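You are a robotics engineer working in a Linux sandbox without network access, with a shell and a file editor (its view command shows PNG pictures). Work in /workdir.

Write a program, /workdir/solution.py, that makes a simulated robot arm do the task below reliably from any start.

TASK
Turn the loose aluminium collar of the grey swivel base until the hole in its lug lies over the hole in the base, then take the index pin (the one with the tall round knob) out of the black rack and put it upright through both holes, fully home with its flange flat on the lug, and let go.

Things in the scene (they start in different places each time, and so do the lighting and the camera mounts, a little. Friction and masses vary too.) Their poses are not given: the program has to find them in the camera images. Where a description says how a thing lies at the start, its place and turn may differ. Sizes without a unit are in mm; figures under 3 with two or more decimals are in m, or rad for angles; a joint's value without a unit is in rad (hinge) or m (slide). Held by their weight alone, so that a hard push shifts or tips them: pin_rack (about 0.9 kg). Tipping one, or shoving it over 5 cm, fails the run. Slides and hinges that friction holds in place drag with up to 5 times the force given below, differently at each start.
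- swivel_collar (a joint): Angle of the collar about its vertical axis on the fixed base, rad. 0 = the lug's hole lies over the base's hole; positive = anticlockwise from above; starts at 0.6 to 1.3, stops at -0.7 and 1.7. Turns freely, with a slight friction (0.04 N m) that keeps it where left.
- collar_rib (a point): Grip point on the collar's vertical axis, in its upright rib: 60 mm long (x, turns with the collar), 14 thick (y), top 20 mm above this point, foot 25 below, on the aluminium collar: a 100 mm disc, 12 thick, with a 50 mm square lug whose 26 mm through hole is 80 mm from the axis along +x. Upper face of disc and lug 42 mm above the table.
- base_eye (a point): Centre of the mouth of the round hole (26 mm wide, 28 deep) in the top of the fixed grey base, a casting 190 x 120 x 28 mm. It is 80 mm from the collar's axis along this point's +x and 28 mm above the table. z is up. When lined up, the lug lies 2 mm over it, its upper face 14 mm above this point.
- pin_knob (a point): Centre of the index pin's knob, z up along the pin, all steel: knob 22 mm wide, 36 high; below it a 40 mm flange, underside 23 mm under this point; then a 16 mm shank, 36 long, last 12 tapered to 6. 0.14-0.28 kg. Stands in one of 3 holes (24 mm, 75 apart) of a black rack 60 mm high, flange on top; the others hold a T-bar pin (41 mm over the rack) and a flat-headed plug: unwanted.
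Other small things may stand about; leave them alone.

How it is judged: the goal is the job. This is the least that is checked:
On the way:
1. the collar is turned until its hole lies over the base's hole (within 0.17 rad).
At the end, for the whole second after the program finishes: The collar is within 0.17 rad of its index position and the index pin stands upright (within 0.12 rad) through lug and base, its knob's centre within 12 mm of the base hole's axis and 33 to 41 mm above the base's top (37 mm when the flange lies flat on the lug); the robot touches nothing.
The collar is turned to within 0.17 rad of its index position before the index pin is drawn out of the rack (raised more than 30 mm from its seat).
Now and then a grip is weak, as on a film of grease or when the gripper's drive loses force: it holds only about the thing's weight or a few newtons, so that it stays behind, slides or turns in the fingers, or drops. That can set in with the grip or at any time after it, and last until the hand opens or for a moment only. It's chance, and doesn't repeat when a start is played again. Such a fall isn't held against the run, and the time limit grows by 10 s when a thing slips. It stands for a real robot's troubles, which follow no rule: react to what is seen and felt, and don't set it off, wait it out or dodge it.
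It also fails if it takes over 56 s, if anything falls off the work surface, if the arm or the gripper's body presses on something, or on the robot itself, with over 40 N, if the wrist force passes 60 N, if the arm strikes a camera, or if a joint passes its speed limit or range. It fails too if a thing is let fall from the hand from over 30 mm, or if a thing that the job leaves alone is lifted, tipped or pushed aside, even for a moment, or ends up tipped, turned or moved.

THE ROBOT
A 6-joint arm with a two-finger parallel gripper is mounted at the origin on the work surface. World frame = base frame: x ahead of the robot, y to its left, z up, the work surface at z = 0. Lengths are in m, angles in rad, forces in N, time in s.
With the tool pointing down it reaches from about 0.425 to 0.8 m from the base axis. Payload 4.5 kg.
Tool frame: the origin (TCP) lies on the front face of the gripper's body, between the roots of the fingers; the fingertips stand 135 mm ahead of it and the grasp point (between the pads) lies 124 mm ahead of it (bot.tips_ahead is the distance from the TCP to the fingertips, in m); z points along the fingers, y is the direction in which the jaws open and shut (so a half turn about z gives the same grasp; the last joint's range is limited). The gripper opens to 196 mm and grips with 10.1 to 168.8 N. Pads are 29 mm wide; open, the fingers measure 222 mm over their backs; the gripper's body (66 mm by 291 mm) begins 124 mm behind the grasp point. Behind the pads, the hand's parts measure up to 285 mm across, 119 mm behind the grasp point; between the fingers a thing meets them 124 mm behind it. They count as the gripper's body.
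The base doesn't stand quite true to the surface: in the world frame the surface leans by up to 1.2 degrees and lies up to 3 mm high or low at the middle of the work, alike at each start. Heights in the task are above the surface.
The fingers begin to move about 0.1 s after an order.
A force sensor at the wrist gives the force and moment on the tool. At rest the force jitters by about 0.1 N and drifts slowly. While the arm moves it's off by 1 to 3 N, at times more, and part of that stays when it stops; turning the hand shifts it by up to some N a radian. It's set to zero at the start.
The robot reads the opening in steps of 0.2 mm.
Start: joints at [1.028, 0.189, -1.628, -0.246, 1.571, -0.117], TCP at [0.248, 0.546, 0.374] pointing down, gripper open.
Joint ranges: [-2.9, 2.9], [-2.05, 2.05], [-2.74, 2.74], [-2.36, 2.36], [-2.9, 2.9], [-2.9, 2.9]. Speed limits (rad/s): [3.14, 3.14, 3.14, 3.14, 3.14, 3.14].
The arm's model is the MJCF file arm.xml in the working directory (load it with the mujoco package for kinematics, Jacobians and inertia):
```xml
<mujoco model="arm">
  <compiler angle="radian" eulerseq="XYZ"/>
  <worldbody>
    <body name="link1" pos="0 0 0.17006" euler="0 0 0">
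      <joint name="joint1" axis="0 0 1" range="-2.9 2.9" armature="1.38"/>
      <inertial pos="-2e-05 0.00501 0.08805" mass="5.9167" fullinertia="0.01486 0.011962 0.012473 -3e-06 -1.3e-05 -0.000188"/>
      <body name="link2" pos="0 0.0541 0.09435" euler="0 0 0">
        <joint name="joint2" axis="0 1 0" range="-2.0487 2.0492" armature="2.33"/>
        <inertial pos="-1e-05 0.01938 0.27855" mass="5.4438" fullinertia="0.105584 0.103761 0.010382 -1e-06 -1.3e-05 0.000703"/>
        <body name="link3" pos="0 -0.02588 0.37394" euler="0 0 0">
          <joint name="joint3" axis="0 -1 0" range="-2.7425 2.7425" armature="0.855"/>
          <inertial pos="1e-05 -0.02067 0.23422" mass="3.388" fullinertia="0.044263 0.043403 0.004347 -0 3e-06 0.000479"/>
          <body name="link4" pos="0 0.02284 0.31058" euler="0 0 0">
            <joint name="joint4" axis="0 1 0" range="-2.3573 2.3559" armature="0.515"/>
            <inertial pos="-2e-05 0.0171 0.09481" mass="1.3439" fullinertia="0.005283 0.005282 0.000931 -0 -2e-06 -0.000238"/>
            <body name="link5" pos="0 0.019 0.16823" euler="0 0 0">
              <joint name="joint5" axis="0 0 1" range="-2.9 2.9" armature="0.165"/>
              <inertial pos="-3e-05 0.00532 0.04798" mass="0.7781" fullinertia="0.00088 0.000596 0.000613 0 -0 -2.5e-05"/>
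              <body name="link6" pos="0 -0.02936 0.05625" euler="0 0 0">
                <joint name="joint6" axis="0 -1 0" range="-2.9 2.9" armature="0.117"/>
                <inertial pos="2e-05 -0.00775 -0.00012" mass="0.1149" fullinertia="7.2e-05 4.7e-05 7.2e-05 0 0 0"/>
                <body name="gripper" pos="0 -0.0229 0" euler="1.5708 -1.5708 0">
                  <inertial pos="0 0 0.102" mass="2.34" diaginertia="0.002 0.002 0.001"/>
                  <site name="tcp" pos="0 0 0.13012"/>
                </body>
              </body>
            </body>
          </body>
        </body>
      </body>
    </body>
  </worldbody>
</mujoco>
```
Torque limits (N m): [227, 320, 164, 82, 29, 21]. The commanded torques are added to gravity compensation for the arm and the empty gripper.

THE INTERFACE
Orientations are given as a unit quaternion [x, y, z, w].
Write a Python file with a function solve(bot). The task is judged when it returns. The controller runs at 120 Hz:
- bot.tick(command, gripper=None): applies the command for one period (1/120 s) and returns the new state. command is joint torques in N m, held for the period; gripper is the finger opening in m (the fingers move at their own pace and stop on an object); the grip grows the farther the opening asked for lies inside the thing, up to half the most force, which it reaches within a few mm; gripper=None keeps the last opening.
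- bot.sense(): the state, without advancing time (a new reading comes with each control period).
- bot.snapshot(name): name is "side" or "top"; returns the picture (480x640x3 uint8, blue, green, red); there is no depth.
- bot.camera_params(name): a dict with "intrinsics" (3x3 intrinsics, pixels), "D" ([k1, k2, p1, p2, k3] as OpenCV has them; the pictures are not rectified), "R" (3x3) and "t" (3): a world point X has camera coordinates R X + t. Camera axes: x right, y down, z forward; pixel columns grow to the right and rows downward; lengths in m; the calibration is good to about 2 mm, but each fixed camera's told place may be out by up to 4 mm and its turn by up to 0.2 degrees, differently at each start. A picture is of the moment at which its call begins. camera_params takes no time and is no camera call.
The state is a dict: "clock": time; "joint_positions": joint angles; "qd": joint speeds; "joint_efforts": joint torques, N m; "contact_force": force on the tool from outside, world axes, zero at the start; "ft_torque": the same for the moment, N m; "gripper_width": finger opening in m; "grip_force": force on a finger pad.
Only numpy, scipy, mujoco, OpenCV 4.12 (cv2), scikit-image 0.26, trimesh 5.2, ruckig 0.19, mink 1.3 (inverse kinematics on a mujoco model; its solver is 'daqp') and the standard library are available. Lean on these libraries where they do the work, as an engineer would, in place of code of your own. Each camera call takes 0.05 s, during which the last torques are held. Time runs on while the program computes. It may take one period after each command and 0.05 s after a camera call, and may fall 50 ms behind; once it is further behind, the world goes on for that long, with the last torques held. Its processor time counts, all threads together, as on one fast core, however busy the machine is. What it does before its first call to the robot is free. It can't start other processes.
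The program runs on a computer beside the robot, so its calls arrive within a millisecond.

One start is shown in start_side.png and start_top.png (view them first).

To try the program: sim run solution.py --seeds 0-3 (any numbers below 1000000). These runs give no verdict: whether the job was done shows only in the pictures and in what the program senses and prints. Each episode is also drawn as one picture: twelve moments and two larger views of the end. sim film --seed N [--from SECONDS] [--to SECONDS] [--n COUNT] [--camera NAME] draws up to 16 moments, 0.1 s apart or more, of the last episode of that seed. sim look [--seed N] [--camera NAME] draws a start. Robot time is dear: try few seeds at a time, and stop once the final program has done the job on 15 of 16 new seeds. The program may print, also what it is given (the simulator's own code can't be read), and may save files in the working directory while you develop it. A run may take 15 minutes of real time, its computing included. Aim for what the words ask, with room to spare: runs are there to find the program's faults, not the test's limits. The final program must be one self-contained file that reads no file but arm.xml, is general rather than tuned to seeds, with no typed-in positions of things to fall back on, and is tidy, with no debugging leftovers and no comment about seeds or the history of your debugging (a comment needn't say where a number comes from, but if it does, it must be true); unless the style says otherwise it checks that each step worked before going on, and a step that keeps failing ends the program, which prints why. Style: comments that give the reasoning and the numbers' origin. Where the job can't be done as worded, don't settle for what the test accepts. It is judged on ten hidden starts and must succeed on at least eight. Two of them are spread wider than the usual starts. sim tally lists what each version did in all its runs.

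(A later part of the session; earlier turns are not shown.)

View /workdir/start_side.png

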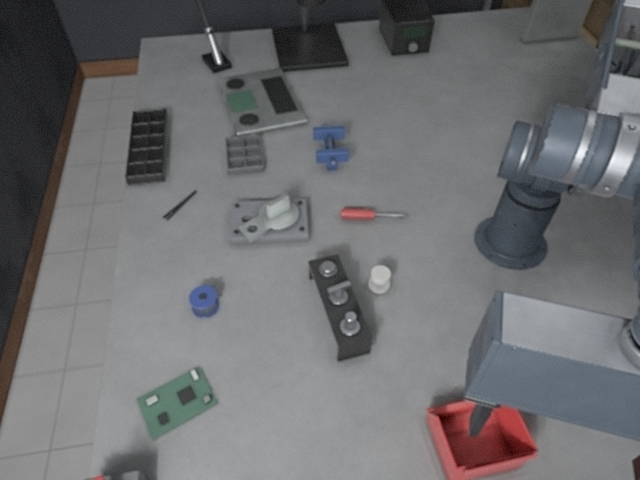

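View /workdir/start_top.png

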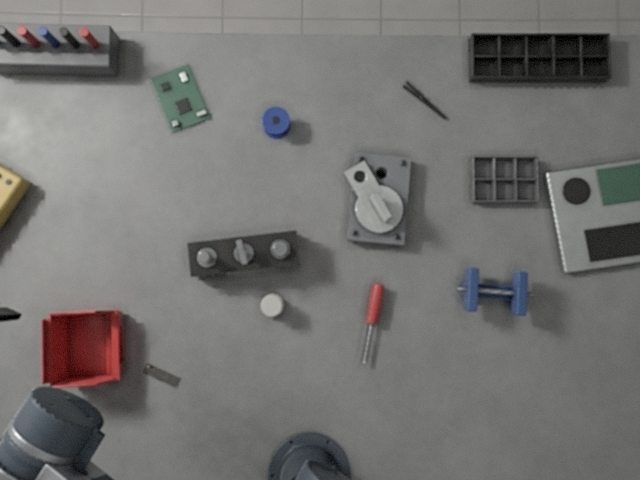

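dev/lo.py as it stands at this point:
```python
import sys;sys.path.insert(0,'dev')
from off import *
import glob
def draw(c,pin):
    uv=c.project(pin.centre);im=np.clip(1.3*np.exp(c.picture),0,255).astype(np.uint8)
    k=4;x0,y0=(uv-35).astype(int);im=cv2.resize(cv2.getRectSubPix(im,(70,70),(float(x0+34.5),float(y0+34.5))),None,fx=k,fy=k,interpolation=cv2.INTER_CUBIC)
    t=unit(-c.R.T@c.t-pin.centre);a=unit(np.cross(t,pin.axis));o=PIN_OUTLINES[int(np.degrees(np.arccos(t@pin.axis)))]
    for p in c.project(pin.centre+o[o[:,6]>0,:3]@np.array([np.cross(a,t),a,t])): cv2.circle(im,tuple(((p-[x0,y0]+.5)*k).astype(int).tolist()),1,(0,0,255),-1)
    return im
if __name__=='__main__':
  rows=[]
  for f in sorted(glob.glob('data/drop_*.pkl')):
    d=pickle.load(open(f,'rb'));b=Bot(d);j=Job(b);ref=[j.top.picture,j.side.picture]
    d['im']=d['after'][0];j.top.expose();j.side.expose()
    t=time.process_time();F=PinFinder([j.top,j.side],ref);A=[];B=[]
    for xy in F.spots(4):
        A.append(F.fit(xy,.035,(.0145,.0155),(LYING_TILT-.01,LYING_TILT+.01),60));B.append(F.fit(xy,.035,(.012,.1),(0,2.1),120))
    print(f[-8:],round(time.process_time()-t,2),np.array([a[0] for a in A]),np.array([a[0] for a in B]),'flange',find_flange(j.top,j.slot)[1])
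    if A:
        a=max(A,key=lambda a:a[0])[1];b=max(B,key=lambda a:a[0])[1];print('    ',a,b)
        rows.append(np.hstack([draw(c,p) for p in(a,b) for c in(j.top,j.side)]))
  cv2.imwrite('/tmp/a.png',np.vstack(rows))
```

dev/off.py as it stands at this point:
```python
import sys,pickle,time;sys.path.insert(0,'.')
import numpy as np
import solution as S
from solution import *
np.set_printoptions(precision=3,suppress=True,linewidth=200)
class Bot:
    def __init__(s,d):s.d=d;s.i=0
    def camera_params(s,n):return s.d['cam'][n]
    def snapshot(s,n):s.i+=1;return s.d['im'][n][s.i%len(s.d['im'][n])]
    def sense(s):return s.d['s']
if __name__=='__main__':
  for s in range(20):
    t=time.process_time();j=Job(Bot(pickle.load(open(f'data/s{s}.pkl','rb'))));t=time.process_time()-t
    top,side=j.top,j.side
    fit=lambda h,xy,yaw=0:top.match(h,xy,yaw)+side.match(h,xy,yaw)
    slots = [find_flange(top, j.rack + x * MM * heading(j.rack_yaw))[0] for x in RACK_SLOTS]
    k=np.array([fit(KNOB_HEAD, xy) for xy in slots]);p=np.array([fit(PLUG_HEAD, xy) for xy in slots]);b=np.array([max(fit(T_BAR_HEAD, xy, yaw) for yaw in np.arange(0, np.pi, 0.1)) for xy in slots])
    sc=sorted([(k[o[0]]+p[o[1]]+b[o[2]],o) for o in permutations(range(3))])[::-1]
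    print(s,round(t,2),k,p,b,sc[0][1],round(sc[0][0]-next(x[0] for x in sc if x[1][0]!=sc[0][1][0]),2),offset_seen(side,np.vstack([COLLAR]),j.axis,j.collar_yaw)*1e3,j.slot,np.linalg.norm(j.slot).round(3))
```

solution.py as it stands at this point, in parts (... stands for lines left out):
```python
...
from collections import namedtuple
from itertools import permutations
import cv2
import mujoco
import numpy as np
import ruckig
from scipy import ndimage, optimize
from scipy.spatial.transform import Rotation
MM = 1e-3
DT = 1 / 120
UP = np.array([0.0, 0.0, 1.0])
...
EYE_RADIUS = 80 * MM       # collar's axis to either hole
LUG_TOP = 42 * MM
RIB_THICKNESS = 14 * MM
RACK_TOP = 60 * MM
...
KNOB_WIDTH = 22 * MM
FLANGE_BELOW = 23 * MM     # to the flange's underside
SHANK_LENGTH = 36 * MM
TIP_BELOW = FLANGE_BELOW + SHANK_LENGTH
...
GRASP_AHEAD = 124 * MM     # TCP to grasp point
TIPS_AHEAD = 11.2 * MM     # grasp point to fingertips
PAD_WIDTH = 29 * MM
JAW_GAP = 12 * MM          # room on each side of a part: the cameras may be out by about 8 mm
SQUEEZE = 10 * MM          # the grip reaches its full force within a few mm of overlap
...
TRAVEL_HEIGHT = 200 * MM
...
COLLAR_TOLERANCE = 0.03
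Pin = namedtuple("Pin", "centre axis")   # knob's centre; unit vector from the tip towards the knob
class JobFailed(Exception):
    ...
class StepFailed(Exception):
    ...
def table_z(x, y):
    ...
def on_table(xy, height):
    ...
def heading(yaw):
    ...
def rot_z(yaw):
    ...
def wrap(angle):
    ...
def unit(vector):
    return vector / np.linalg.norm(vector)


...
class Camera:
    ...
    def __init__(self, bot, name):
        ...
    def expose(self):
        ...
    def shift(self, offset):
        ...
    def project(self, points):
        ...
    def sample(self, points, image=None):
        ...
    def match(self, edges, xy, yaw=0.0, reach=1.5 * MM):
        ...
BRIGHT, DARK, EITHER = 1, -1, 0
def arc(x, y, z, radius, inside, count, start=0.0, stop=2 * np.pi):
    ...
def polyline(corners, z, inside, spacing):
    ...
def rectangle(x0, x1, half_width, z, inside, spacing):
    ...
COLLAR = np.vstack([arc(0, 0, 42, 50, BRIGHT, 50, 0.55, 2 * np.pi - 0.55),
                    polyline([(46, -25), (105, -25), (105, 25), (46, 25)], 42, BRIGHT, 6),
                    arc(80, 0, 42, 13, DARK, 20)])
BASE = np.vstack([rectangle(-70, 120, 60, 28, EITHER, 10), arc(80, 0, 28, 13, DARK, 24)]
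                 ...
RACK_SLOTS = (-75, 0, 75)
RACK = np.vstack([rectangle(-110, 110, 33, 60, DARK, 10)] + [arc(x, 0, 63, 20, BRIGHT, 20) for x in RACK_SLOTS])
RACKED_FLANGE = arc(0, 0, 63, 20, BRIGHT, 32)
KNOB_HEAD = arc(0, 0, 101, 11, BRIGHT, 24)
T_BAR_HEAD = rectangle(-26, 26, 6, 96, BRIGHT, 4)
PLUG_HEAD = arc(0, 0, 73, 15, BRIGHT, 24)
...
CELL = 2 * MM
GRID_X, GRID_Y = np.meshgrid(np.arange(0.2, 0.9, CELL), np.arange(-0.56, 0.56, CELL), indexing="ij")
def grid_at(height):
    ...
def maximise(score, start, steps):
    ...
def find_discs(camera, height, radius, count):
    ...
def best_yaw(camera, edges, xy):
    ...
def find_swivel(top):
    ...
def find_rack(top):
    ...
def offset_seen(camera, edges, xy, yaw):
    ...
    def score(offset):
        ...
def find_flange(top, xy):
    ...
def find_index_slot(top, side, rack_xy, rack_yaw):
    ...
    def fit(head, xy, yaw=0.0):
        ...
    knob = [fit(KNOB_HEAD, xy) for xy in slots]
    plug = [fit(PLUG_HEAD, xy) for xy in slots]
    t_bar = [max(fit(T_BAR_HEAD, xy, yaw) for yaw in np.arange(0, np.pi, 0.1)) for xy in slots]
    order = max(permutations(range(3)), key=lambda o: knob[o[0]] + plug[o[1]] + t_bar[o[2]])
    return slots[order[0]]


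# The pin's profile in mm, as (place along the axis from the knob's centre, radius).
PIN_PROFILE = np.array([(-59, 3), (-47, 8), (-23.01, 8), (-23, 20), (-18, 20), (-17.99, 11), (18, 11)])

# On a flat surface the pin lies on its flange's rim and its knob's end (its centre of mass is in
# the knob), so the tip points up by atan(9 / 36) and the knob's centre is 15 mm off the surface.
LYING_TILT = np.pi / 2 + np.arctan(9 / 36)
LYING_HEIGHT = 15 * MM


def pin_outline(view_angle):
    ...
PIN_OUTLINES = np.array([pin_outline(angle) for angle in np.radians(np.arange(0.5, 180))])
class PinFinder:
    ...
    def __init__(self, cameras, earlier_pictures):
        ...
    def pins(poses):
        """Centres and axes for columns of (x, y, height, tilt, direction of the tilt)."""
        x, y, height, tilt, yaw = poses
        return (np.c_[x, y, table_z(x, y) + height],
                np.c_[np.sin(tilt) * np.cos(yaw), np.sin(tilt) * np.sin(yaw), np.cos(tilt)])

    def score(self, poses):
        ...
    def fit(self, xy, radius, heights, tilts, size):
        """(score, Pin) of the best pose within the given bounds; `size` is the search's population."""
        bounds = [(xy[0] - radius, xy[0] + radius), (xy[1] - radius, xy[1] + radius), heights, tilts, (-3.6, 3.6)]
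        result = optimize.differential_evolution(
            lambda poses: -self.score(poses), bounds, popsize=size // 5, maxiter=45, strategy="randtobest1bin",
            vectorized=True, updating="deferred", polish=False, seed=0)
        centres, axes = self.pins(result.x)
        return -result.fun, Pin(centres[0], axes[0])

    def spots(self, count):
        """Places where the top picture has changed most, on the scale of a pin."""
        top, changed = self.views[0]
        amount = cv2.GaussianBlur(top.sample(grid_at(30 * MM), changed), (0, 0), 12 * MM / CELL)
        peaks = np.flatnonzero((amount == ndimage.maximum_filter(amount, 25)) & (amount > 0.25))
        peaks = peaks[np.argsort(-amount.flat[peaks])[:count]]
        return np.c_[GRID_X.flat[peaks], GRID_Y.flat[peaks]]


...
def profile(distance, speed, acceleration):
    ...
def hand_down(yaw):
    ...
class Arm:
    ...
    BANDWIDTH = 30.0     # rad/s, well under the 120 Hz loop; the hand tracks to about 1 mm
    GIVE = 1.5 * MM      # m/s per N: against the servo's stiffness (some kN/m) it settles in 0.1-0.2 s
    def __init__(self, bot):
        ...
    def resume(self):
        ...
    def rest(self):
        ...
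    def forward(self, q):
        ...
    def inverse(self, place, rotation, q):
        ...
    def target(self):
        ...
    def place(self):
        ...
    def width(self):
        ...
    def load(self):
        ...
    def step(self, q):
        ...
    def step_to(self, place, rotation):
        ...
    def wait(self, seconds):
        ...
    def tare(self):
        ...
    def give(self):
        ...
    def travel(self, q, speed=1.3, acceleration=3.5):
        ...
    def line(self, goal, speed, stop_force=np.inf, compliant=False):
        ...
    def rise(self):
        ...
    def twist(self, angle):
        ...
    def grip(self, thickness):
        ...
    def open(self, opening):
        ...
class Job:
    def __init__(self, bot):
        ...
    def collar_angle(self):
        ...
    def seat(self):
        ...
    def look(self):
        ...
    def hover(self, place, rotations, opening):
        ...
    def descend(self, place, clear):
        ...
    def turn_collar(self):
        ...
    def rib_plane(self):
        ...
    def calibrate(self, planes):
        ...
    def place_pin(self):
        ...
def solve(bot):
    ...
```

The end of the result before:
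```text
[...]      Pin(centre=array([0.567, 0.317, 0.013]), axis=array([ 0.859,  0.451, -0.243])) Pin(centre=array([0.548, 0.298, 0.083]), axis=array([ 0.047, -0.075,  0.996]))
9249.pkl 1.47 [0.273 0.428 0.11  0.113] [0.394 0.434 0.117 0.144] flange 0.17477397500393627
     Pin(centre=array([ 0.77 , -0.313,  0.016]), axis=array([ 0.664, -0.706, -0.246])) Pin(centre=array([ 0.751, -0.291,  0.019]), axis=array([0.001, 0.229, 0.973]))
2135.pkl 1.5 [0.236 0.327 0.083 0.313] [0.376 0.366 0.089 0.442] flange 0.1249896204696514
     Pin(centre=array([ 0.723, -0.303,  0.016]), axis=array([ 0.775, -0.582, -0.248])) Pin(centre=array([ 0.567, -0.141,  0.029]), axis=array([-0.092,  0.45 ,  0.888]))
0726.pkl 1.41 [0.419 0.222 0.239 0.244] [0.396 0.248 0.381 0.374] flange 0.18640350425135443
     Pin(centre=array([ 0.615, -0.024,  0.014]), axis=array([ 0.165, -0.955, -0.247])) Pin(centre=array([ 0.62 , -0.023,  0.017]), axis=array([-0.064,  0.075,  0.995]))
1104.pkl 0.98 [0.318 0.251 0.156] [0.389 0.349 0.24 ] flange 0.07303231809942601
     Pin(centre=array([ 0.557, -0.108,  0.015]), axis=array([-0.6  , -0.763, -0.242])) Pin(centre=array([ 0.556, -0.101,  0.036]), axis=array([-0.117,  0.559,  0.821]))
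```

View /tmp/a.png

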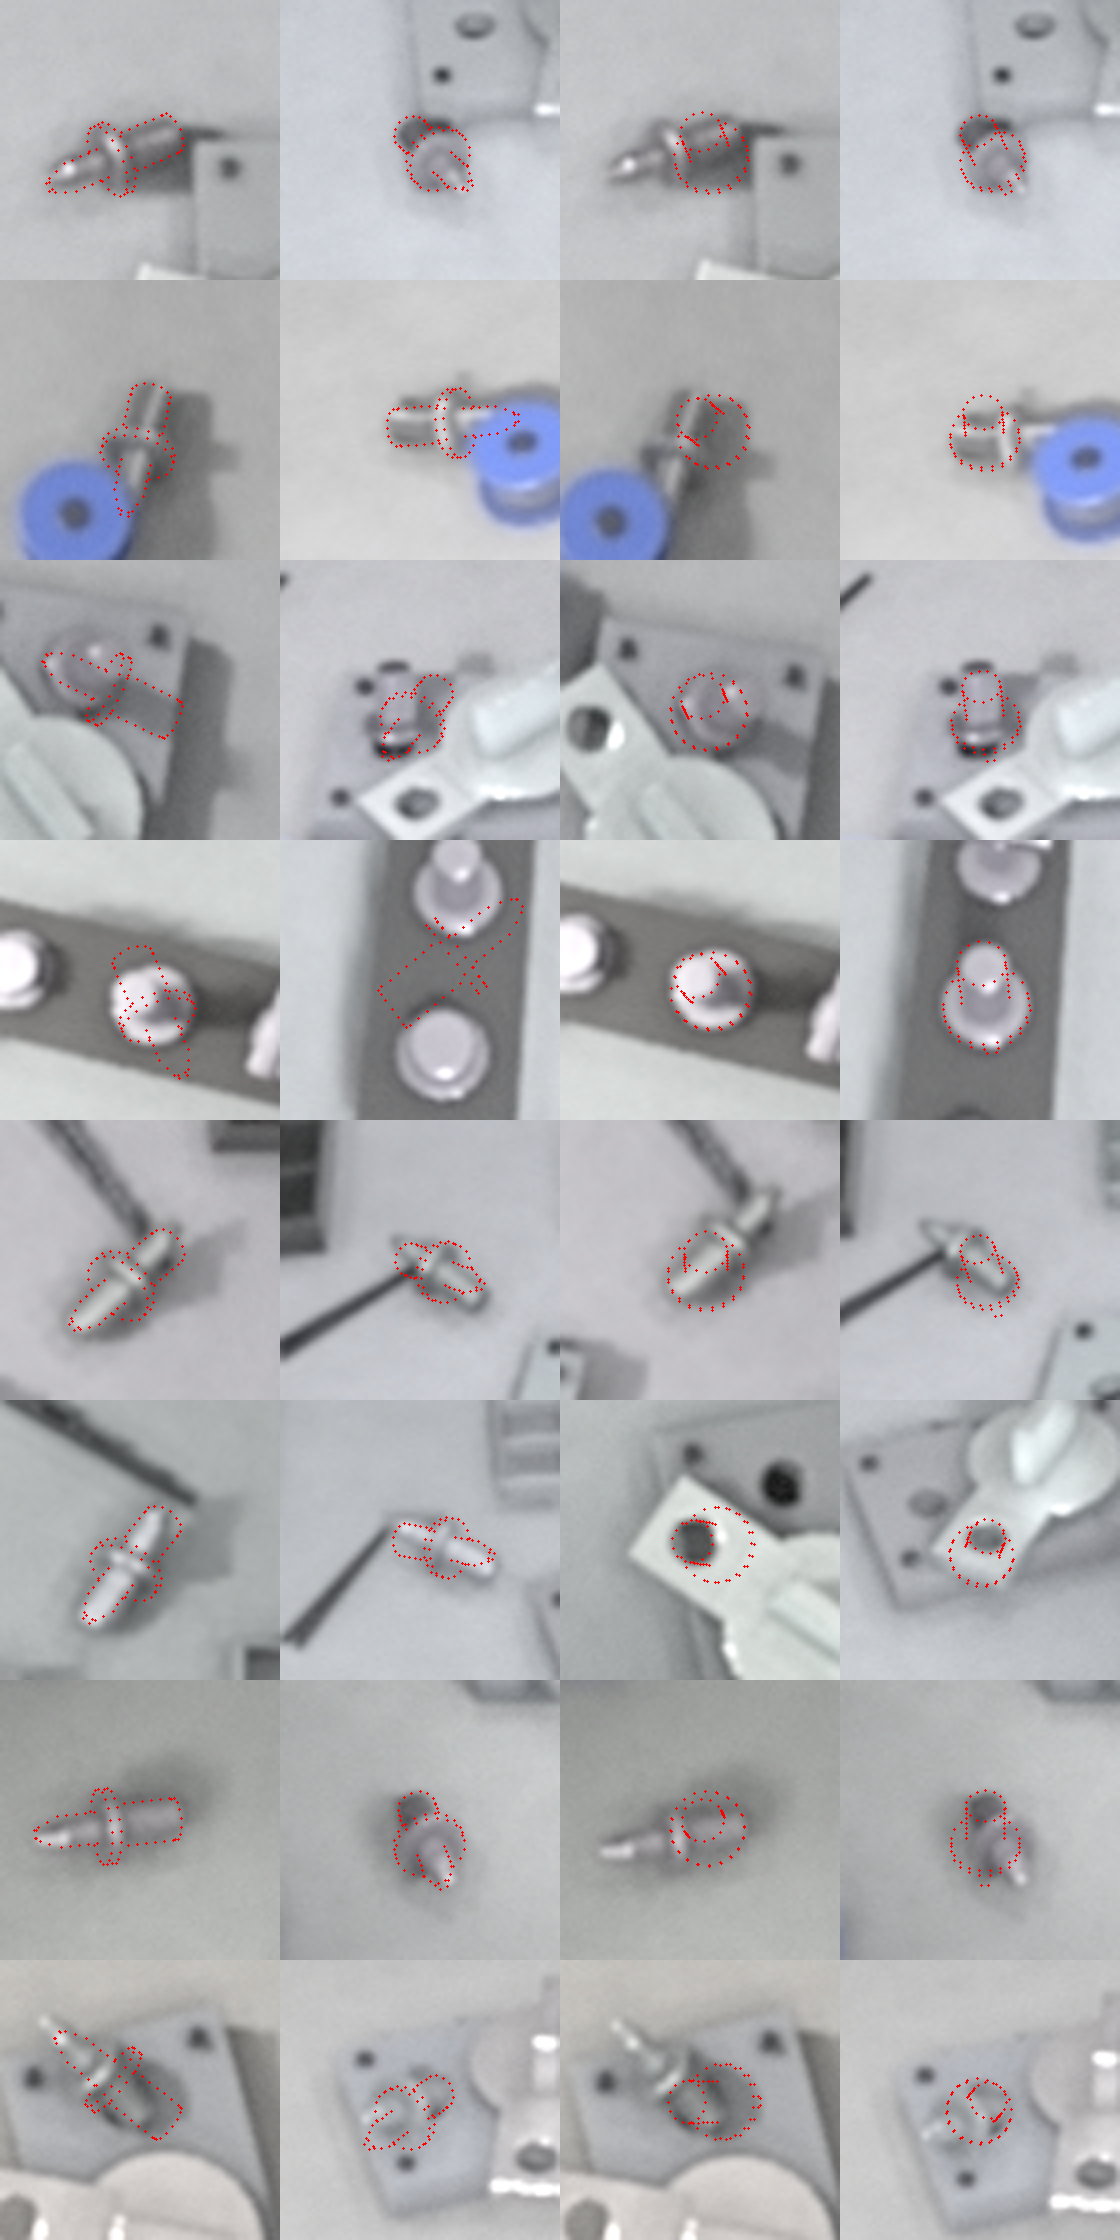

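```bash
cd /workdir; cat > dev/loose.txt <<'E'
# The pin's profile in mm, as (place along the axis from the knob's centre, radius).
PIN_PROFILE = np.array([(-59, 3), (-47, 8), (-23.01, 8), (-23, 20), (-18, 20), (-17.99, 11), (18, 11)])

# On a flat surface the pin lies on its flange's rim and its knob's end (its centre of mass is in
# the knob), so the tip points up by atan(9 / 36) and the knob's centre is 15 mm off the surface.
LYING_TILT = np.pi / 2 + np.arctan(9 / 36)
LYING_HEIGHT = 15 * MM

# A patch of picture round the pin, in mm along its axis as it is seen, and across it.
PATCH_ALONG, PATCH_ACROSS = np.arange(-68, 29, 2), np.arange(-28, 29, 2)
PATCH = np.stack(np.meshgrid(PATCH_ALONG, PATCH_ACROSS, indexing="ij"), axis=-1).reshape(-1, 2) * MM
VIEW_STEP = np.radians(4)


def detail(patches):
    """Differences between neighbouring cells of each patch: they keep edges and lose soft shadows."""
    patches = patches.reshape(len(patches), len(PATCH_ALONG), len(PATCH_ACROSS))
    return np.hstack([np.diff(patches, axis=k).reshape(len(patches), -1) for k in (1, 2)])


def pin_template(view_angle):
    """How the pin can look from view_angle off its axis, whatever the light.

    Returns the share of each cell that it covers, and an orthonormal basis for its shading,
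    taken as a quadratic function of the surface normal.
    """
    a, b, depth = np.ogrid[PATCH_ALONG[0]:PATCH_ALONG[-1] + 1, PATCH_ACROSS[0]:PATCH_ACROSS[-1] + 1, 64:-65:-1]
    along = a * np.sin(view_angle) + depth * np.cos(view_angle)
    radius = np.hypot(a * np.cos(view_angle) - depth * np.sin(view_angle), b)
    solid = radius < np.interp(along, *PIN_PROFILE.T, left=0, right=0)
    cover = solid.any(axis=2)
    surface = (*np.indices(cover.shape), solid.argmax(axis=2))
    normals = np.array([g[surface] for g in np.gradient(ndimage.gaussian_filter(solid * 1.0, 1))])
    x, y, z = normals / (np.linalg.norm(normals, axis=0) + 1e-9)
    terms = np.array([np.ones_like(x), x, y, z, x * x, y * y, x * y, x * z, y * z]) * cover
    terms = ndimage.gaussian_filter(terms, (0, 1.8, 1.8))[:, ::2, ::2]   # the cameras' blur, about a pixel
    return terms[0].ravel().astype(np.float32), np.linalg.qr(detail(terms).T)[0].astype(np.float32)


PIN_COVER, PIN_SHADING = map(np.array, zip(*map(pin_template, np.arange(VIEW_STEP / 2, np.pi, VIEW_STEP))))


class PinFinder:
    """Finds the pin out of its rack, as the pose that best explains how both pictures have changed."""

    def __init__(self, cameras, earlier_pictures):
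        self.views = list(zip(cameras, earlier_pictures))

    @staticmethod
    def pins(poses):
        """Centres and axes for columns of (x, y, height, tilt, direction of the tilt)."""
        x, y, height, tilt, yaw = poses
        return (np.c_[x, y, table_z(x, y) + height],
                np.c_[np.sin(tilt) * np.cos(yaw), np.sin(tilt) * np.sin(yaw), np.cos(tilt)])

    def score(self, poses):
        """For each pose, the change that a pin pasted into the earlier pictures would account for."""
        centres, axes = self.pins(poses)
        total = 0
        for camera, earlier in self.views:
            towards = unit(-camera.R.T @ camera.t - centres)
            across = unit(np.cross(towards, axes))
            frames = np.stack([np.cross(across, towards), across], axis=1)
            view = (np.arccos(0.9999 * np.sum(axes * towards, axis=1)) / VIEW_STEP).astype(int)
            origins = camera.project(centres)[:, None]
            scales = (camera.project(centres[:, None] + MM * frames) - origins) / MM
            pixels = (origins + PATCH @ scales).astype(np.float32)
            now, before = (cv2.remap(image, pixels, None, cv2.INTER_LINEAR) for image in (camera.grey, earlier))
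            change = detail(now - before)
            rest = detail(now - before * (1 - PIN_COVER[view]))
            shading = (rest[:, None] @ PIN_SHADING[view])[:, 0]
            gain = np.sum(change ** 2 - rest ** 2, axis=1) + np.sum(shading ** 2, axis=1)
            total += np.sign(gain) * np.sqrt(abs(gain))   # so that one view can't outvote the other
        return total

    def fit(self, xy, radius, heights, tilts, size, yaws=(-3.6,3.6)):
        """(score, Pin) of the best pose within the given bounds; `size` is the search's population."""
        bounds = [(xy[0] - radius, xy[0] + radius), (xy[1] - radius, xy[1] + radius), heights, tilts, yaws]
        result = optimize.differential_evolution(
            lambda poses: -self.score(poses), bounds, popsize=size // 5, maxiter=45, strategy="randtobest1bin",
            vectorized=True, updating="deferred", polish=False, seed=0)
        centres, axes = self.pins(result.x)
        return -result.fun, Pin(centres[0], axes[0])

    def spots(self, count):
        """Places where the top picture has changed most, on the scale of a pin."""
        top, earlier = self.views[0]
        change = top.sample(grid_at(30 * MM), top.grey - earlier)
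        change = abs(cv2.GaussianBlur(change, (0, 0), 1.5) - cv2.blur(change, (61, 61)))
        amount = cv2.GaussianBlur(np.clip((change - 0.02) / 0.04, 0, 1), (0, 0), 15 * MM / CELL)
        peaks = np.flatnonzero((amount == ndimage.maximum_filter(amount, 25)) & (amount > 0.2))
        peaks = peaks[np.argsort(-amount.flat[peaks])[:count]]
        return np.c_[GRID_X.flat[peaks], GRID_Y.flat[peaks]]
E
cat > dev/splice.py <<'E'
s=open('solution.py').read()
a=s.index("# The pin's profile in mm");b=s.index("\n\n# ---",a)
s=s[:a]+open('dev/loose.txt').read()+s[b:]
s=s.replace("return vector / np.linalg.norm(vector)","return vector / (np.linalg.norm(vector, axis=-1, keepdims=True) + 1e-12)")
open('solution.py','w').write(s)
E
python dev/splice.py
python - <<'E'
s=open('dev/lo.py').read()
a=s.index("    t=unit(");b=s.index("    return im")
s=s[:a]+'''    t=unit(-c.R.T@c.t-pin.centre);a=unit(np.cross(t,pin.axis));e=np.cross(a,pin.axis)
    P=[s*pin.axis+np.interp(s,*PIN_PROFILE.T)*a*g for s in range(-59,19,4) for g in(1,-1)]+[s*pin.axis+r*(np.cos(f)*a+np.sin(f)*e) for s,r in((-20,20),(18,11)) for f in np.arange(0,6.28,.3)]
    for p in c.project(pin.centre+np.array(P)*MM): cv2.circle(im,tuple(((p-[x0,y0]+.5)*k).astype(int).tolist()),1,(0,0,255),-1)
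'''+s[b:]
s=s.replace("ref=[j.top.picture,j.side.picture]","ref=[j.top.grey,j.side.grey]").replace("F.spots(4):","[x for x in F.spots(5) if np.linalg.norm(x-j.slot)>.04]:")
open('dev/lo.py','w').write(s)
E
time python -c "import solution"; OMP_NUM_THREADS=1 python dev/lo.py
```

View /tmp/a.png

```text
5462.pkl 4.67 [3.01  0.226 0.848 0.154] [2.424 0.266 2.119 0.159] flange 0.16398850674531756
     Pin(centre=array([ 0.598, -0.108,  0.015]), axis=array([ 0.358, -0.9  , -0.25 ])) Pin(centre=array([ 0.586, -0.101,  0.039]), axis=array([-0.437,  0.701,  0.563]))
9794.pkl 3.49 [2.739 0.155 0.558] [2.338 0.15  0.704] flange 0.23871065957767743
     Pin(centre=array([ 0.817, -0.016,  0.014]), axis=array([ 0.949, -0.195, -0.247])) Pin(centre=array([ 0.777, -0.007,  0.037]), axis=array([-0.936,  0.246,  0.253]))
2038.pkl 1.16 [4.912] [6.947] flange 0.20072242896413967
     Pin(centre=array([ 0.668, -0.079,  0.015]), axis=array([ 0.441,  0.866, -0.236])) Pin(centre=array([ 0.662, -0.083,  0.078]), axis=array([-0.138,  0.327,  0.935]))
5078.pkl 2.41 [0.136 0.146] [0.15  0.134] flange 0.7640485004535535
     Pin(centre=array([0.233, 0.218, 0.014]), axis=array([-0.887,  0.391, -0.247])) Pin(centre=array([0.234, 0.177, 0.021]), axis=array([-0.983,  0.022, -0.182]))
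9249.pkl 4.51 [4.191 0.041 1.356 0.379] [3.453 0.113 2.256 0.477] flange 0.17477397500393627
     Pin(centre=array([ 0.747, -0.288,  0.016]), axis=array([-0.704,  0.669, -0.238])) Pin(centre=array([ 0.776, -0.321,  0.025]), axis=array([ 0.629, -0.373,  0.682]))
2135.pkl 4.54 [3.164 0.493 3.338 0.102] [2.853 0.787 3.542 0.334] flange 0.1249896204696514
     Pin(centre=array([ 0.582, -0.174,  0.015]), axis=array([-0.457, -0.857, -0.239])) Pin(centre=array([ 0.578, -0.151,  0.05 ]), axis=array([-0.675, -0.656,  0.339]))
0726.pkl 4.57 [2.606 4.09  1.645 0.63 ] [2.563 4.517 2.943 0.226] flange 0.18640350425135443
     Pin(centre=array([0.485, 0.302, 0.014]), axis=array([-0.91 , -0.337, -0.241])) Pin(centre=array([0.485, 0.324, 0.052]), axis=array([-0.923,  0.169, -0.347]))
1104.pkl 0.81 [6.945] [7.083] flange 0.07303231809942601
     Pin(centre=array([ 0.554, -0.103,  0.016]), axis=array([-0.726, -0.642, -0.247])) Pin(centre=array([ 0.553, -0.111,  0.052]), axis=array([-0.173, -0.372,  0.912]))

real	0m2.414s
user	0m4.351s
sys	0m0.301s
```

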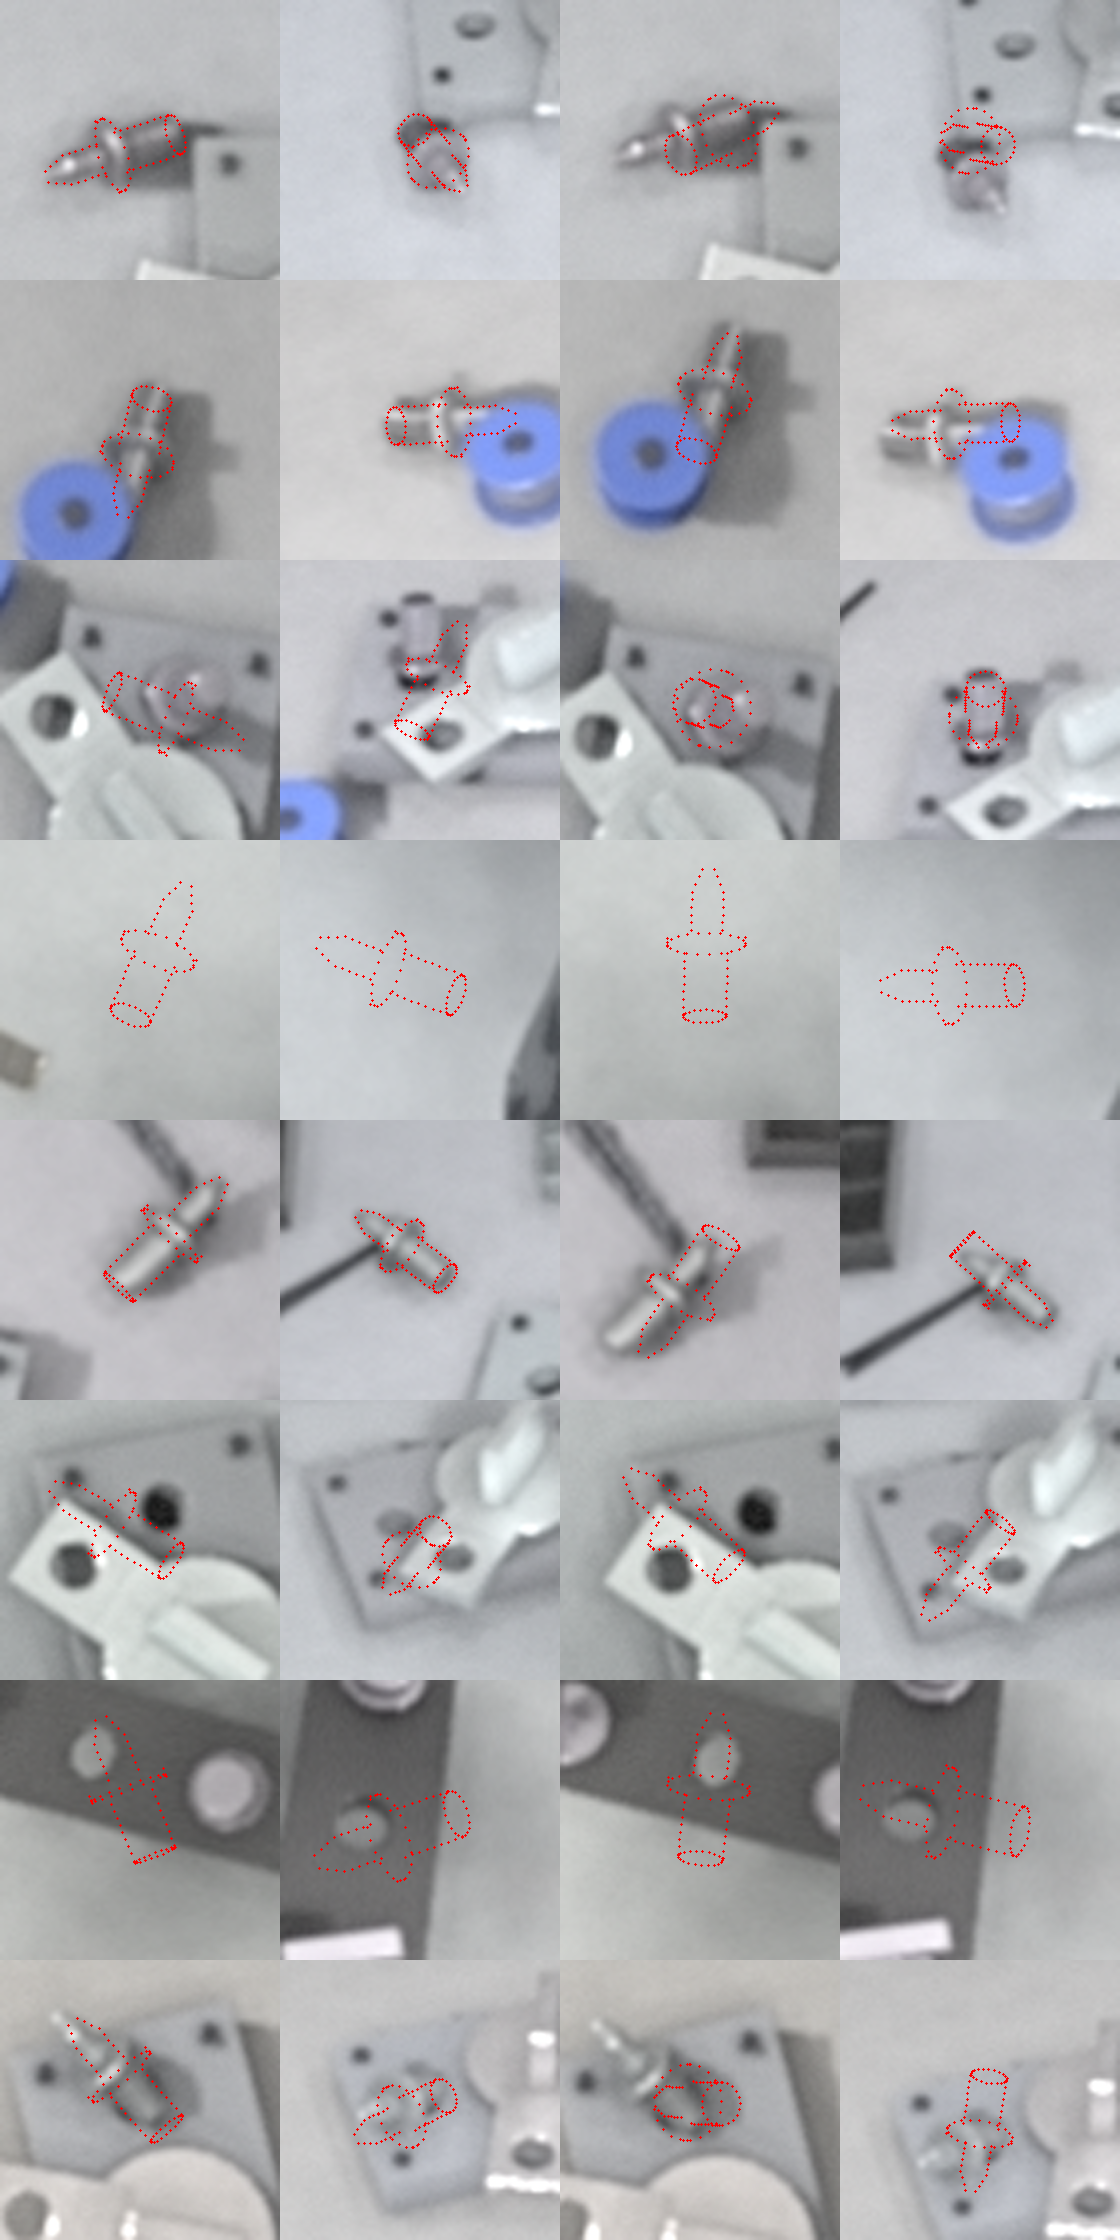

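```bash
cd /workdir; python - <<'E'
s=open('dev/loose.txt').read()
a=s.index("            change = detail(now - before)");b=s.index("            total += np.sign")
s=s[:a]+'''            # Without a pin, each spot should be as before, or blank where something has moved away.
            without = np.minimum(detail(now - before) ** 2, detail(now) ** 2)
            rest, basis = detail(now - before * (1 - PIN_COVER[view])), PIN_SHADING[view]
            rest -= (basis @ (rest[:, None] @ basis).transpose(0, 2, 1))[..., 0]
            gain = np.sum((without - rest ** 2) * PIN_EXTENT[view], axis=1)
'''+s[b:]
s=s.replace('''    return terms[0].ravel().astype(np.float32), np.linalg.qr(detail(terms).T)[0].astype(np.float32)''','''    basis = np.linalg.qr(detail(terms).T)[0]
    extent = np.linalg.norm(basis, axis=1) > 0.01
    return terms[0].ravel().astype(np.float32), basis.astype(np.float32), extent''').replace("PIN_COVER, PIN_SHADING = ","PIN_COVER, PIN_SHADING, PIN_EXTENT = ")
open('dev/loose.txt','w').write(s)
s=open('dev/lo.py').read()
s=s.replace("[x for x in F.spots(5) if np.linalg.norm(x-j.slot)>.04]","F.spots(4)").replace("B.append(F.fit(xy,.035,(.012,.1),(0,2.1),120))","B.append(F.fit(xy,.035,(.03,.06),(1.5,1.9),80))")
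s=s.replace("    print(f[-8:]","    C=F.fit(j.axis+.08*heading(j.base_yaw),.012,(.05,.08),(0,.5),60);print(C);B.append(C)\n    print(f[-8:]")
open('dev/lo.py','w').write(s)
E
python dev/splice.py; OMP_NUM_THREADS=1 python dev/lo.py
```

View /tmp/a.png

```text
(np.float64(-1.0136687755584717), Pin(centre=array([ 0.566, -0.209,  0.081]), axis=array([0.045, 0.473, 0.88 ])))
5462.pkl 5.74 [-1.923  2.78  -0.22  -0.191] [-2.069  1.613 -0.202 -0.211 -1.014] flange 0.16398850674531756
     Pin(centre=array([ 0.598, -0.109,  0.015]), axis=array([ 0.358, -0.899, -0.251])) Pin(centre=array([ 0.596, -0.079,  0.055]), axis=array([ 0.991,  0.093, -0.093]))
(np.float64(-1.8801381587982178), Pin(centre=array([ 0.593, -0.143,  0.078]), axis=array([-0.111,  0.436,  0.893])))
9794.pkl 4.62 [ 2.362 -1.976 -0.172 -0.59 ] [ 2.115 -1.619 -0.157 -0.224 -1.88 ] flange 0.23871065957767743
     Pin(centre=array([ 0.818, -0.016,  0.015]), axis=array([ 0.951, -0.196, -0.24 ])) Pin(centre=array([ 0.815, -0.015,  0.033]), axis=array([ 0.972, -0.218, -0.093]))
(np.float64(2.2536473274230957), Pin(centre=array([ 0.664, -0.091,  0.069]), axis=array([-0.101,  0.283,  0.954])))
2038.pkl 2.7 [ 0.775 -1.407] [ 0.326 -1.729  2.254] flange 0.20072242896413967
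     Pin(centre=array([ 0.68 , -0.119,  0.015]), axis=array([-0.96 , -0.144, -0.241])) Pin(centre=array([ 0.664, -0.091,  0.069]), axis=array([-0.101,  0.283,  0.954]))
(np.float64(-1.578218936920166), Pin(centre=array([ 0.591, -0.224,  0.074]), axis=array([-0.097,  0.442,  0.892])))
5078.pkl 3.59 [-0.144 -0.144 -1.565] [-0.158 -0.163 -1.472 -1.578] flange 0.7640485004535535
     Pin(centre=array([0.191, 0.183, 0.014]), axis=array([-0.402, -0.881, -0.249])) Pin(centre=array([0.2  , 0.197, 0.03 ]), axis=array([-0.489, -0.82 , -0.298]))
(np.float64(-1.8104124069213867), Pin(centre=array([ 0.672, -0.169,  0.077]), axis=array([-0.107,  0.463,  0.88 ])))
9249.pkl 4.87 [-0.228  3.229 -0.144 -0.261] [-0.692  2.385 -0.145 -0.237 -1.81 ] flange 0.17477397500393627
     Pin(centre=array([ 0.747, -0.287,  0.016]), axis=array([-0.703,  0.669, -0.241])) Pin(centre=array([ 0.742, -0.284,  0.033]), axis=array([-0.734,  0.677, -0.052]))
(np.float64(-0.8487381935119629), Pin(centre=array([ 0.607, -0.195,  0.07 ]), axis=array([-0.022,  0.476,  0.879])))
2135.pkl 5.53 [-1.536  3.062  0.324 -0.477] [-0.327  2.674  0.182  0.26  -0.849] flange 0.1249896204696514
     Pin(centre=array([ 0.694, -0.283,  0.016]), axis=array([-0.842,  0.479, -0.247])) Pin(centre=array([ 0.69 , -0.282,  0.032]), axis=array([-0.876,  0.454, -0.165]))
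(np.float64(-1.4554128646850586), Pin(centre=array([ 0.521, -0.199,  0.081]), axis=array([-0.081,  0.333,  0.939])))
0726.pkl 4.56 [ 2.419 -1.701 -0.209 -0.711] [ 1.986 -1.96  -0.21  -1.018 -1.455] flange 0.18640350425135443
     Pin(centre=array([ 0.616, -0.022,  0.015]), axis=array([ 0.226, -0.945, -0.235])) Pin(centre=array([ 0.616, -0.012,  0.031]), axis=array([ 0.263, -0.963, -0.06 ]))
(np.float64(1.2676844596862793), Pin(centre=array([ 0.554, -0.11 ,  0.06 ]), axis=array([-0.149, -0.204,  0.967])))
1104.pkl 2.6 [ 0.052 -1.127] [ 1.001 -0.249  1.268] flange 0.07303231809942601
     Pin(centre=array([ 0.597, -0.071,  0.015]), axis=array([-0.693, -0.679, -0.241])) Pin(centre=array([ 0.554, -0.11 ,  0.06 ]), axis=array([-0.149, -0.204,  0.967]))
```

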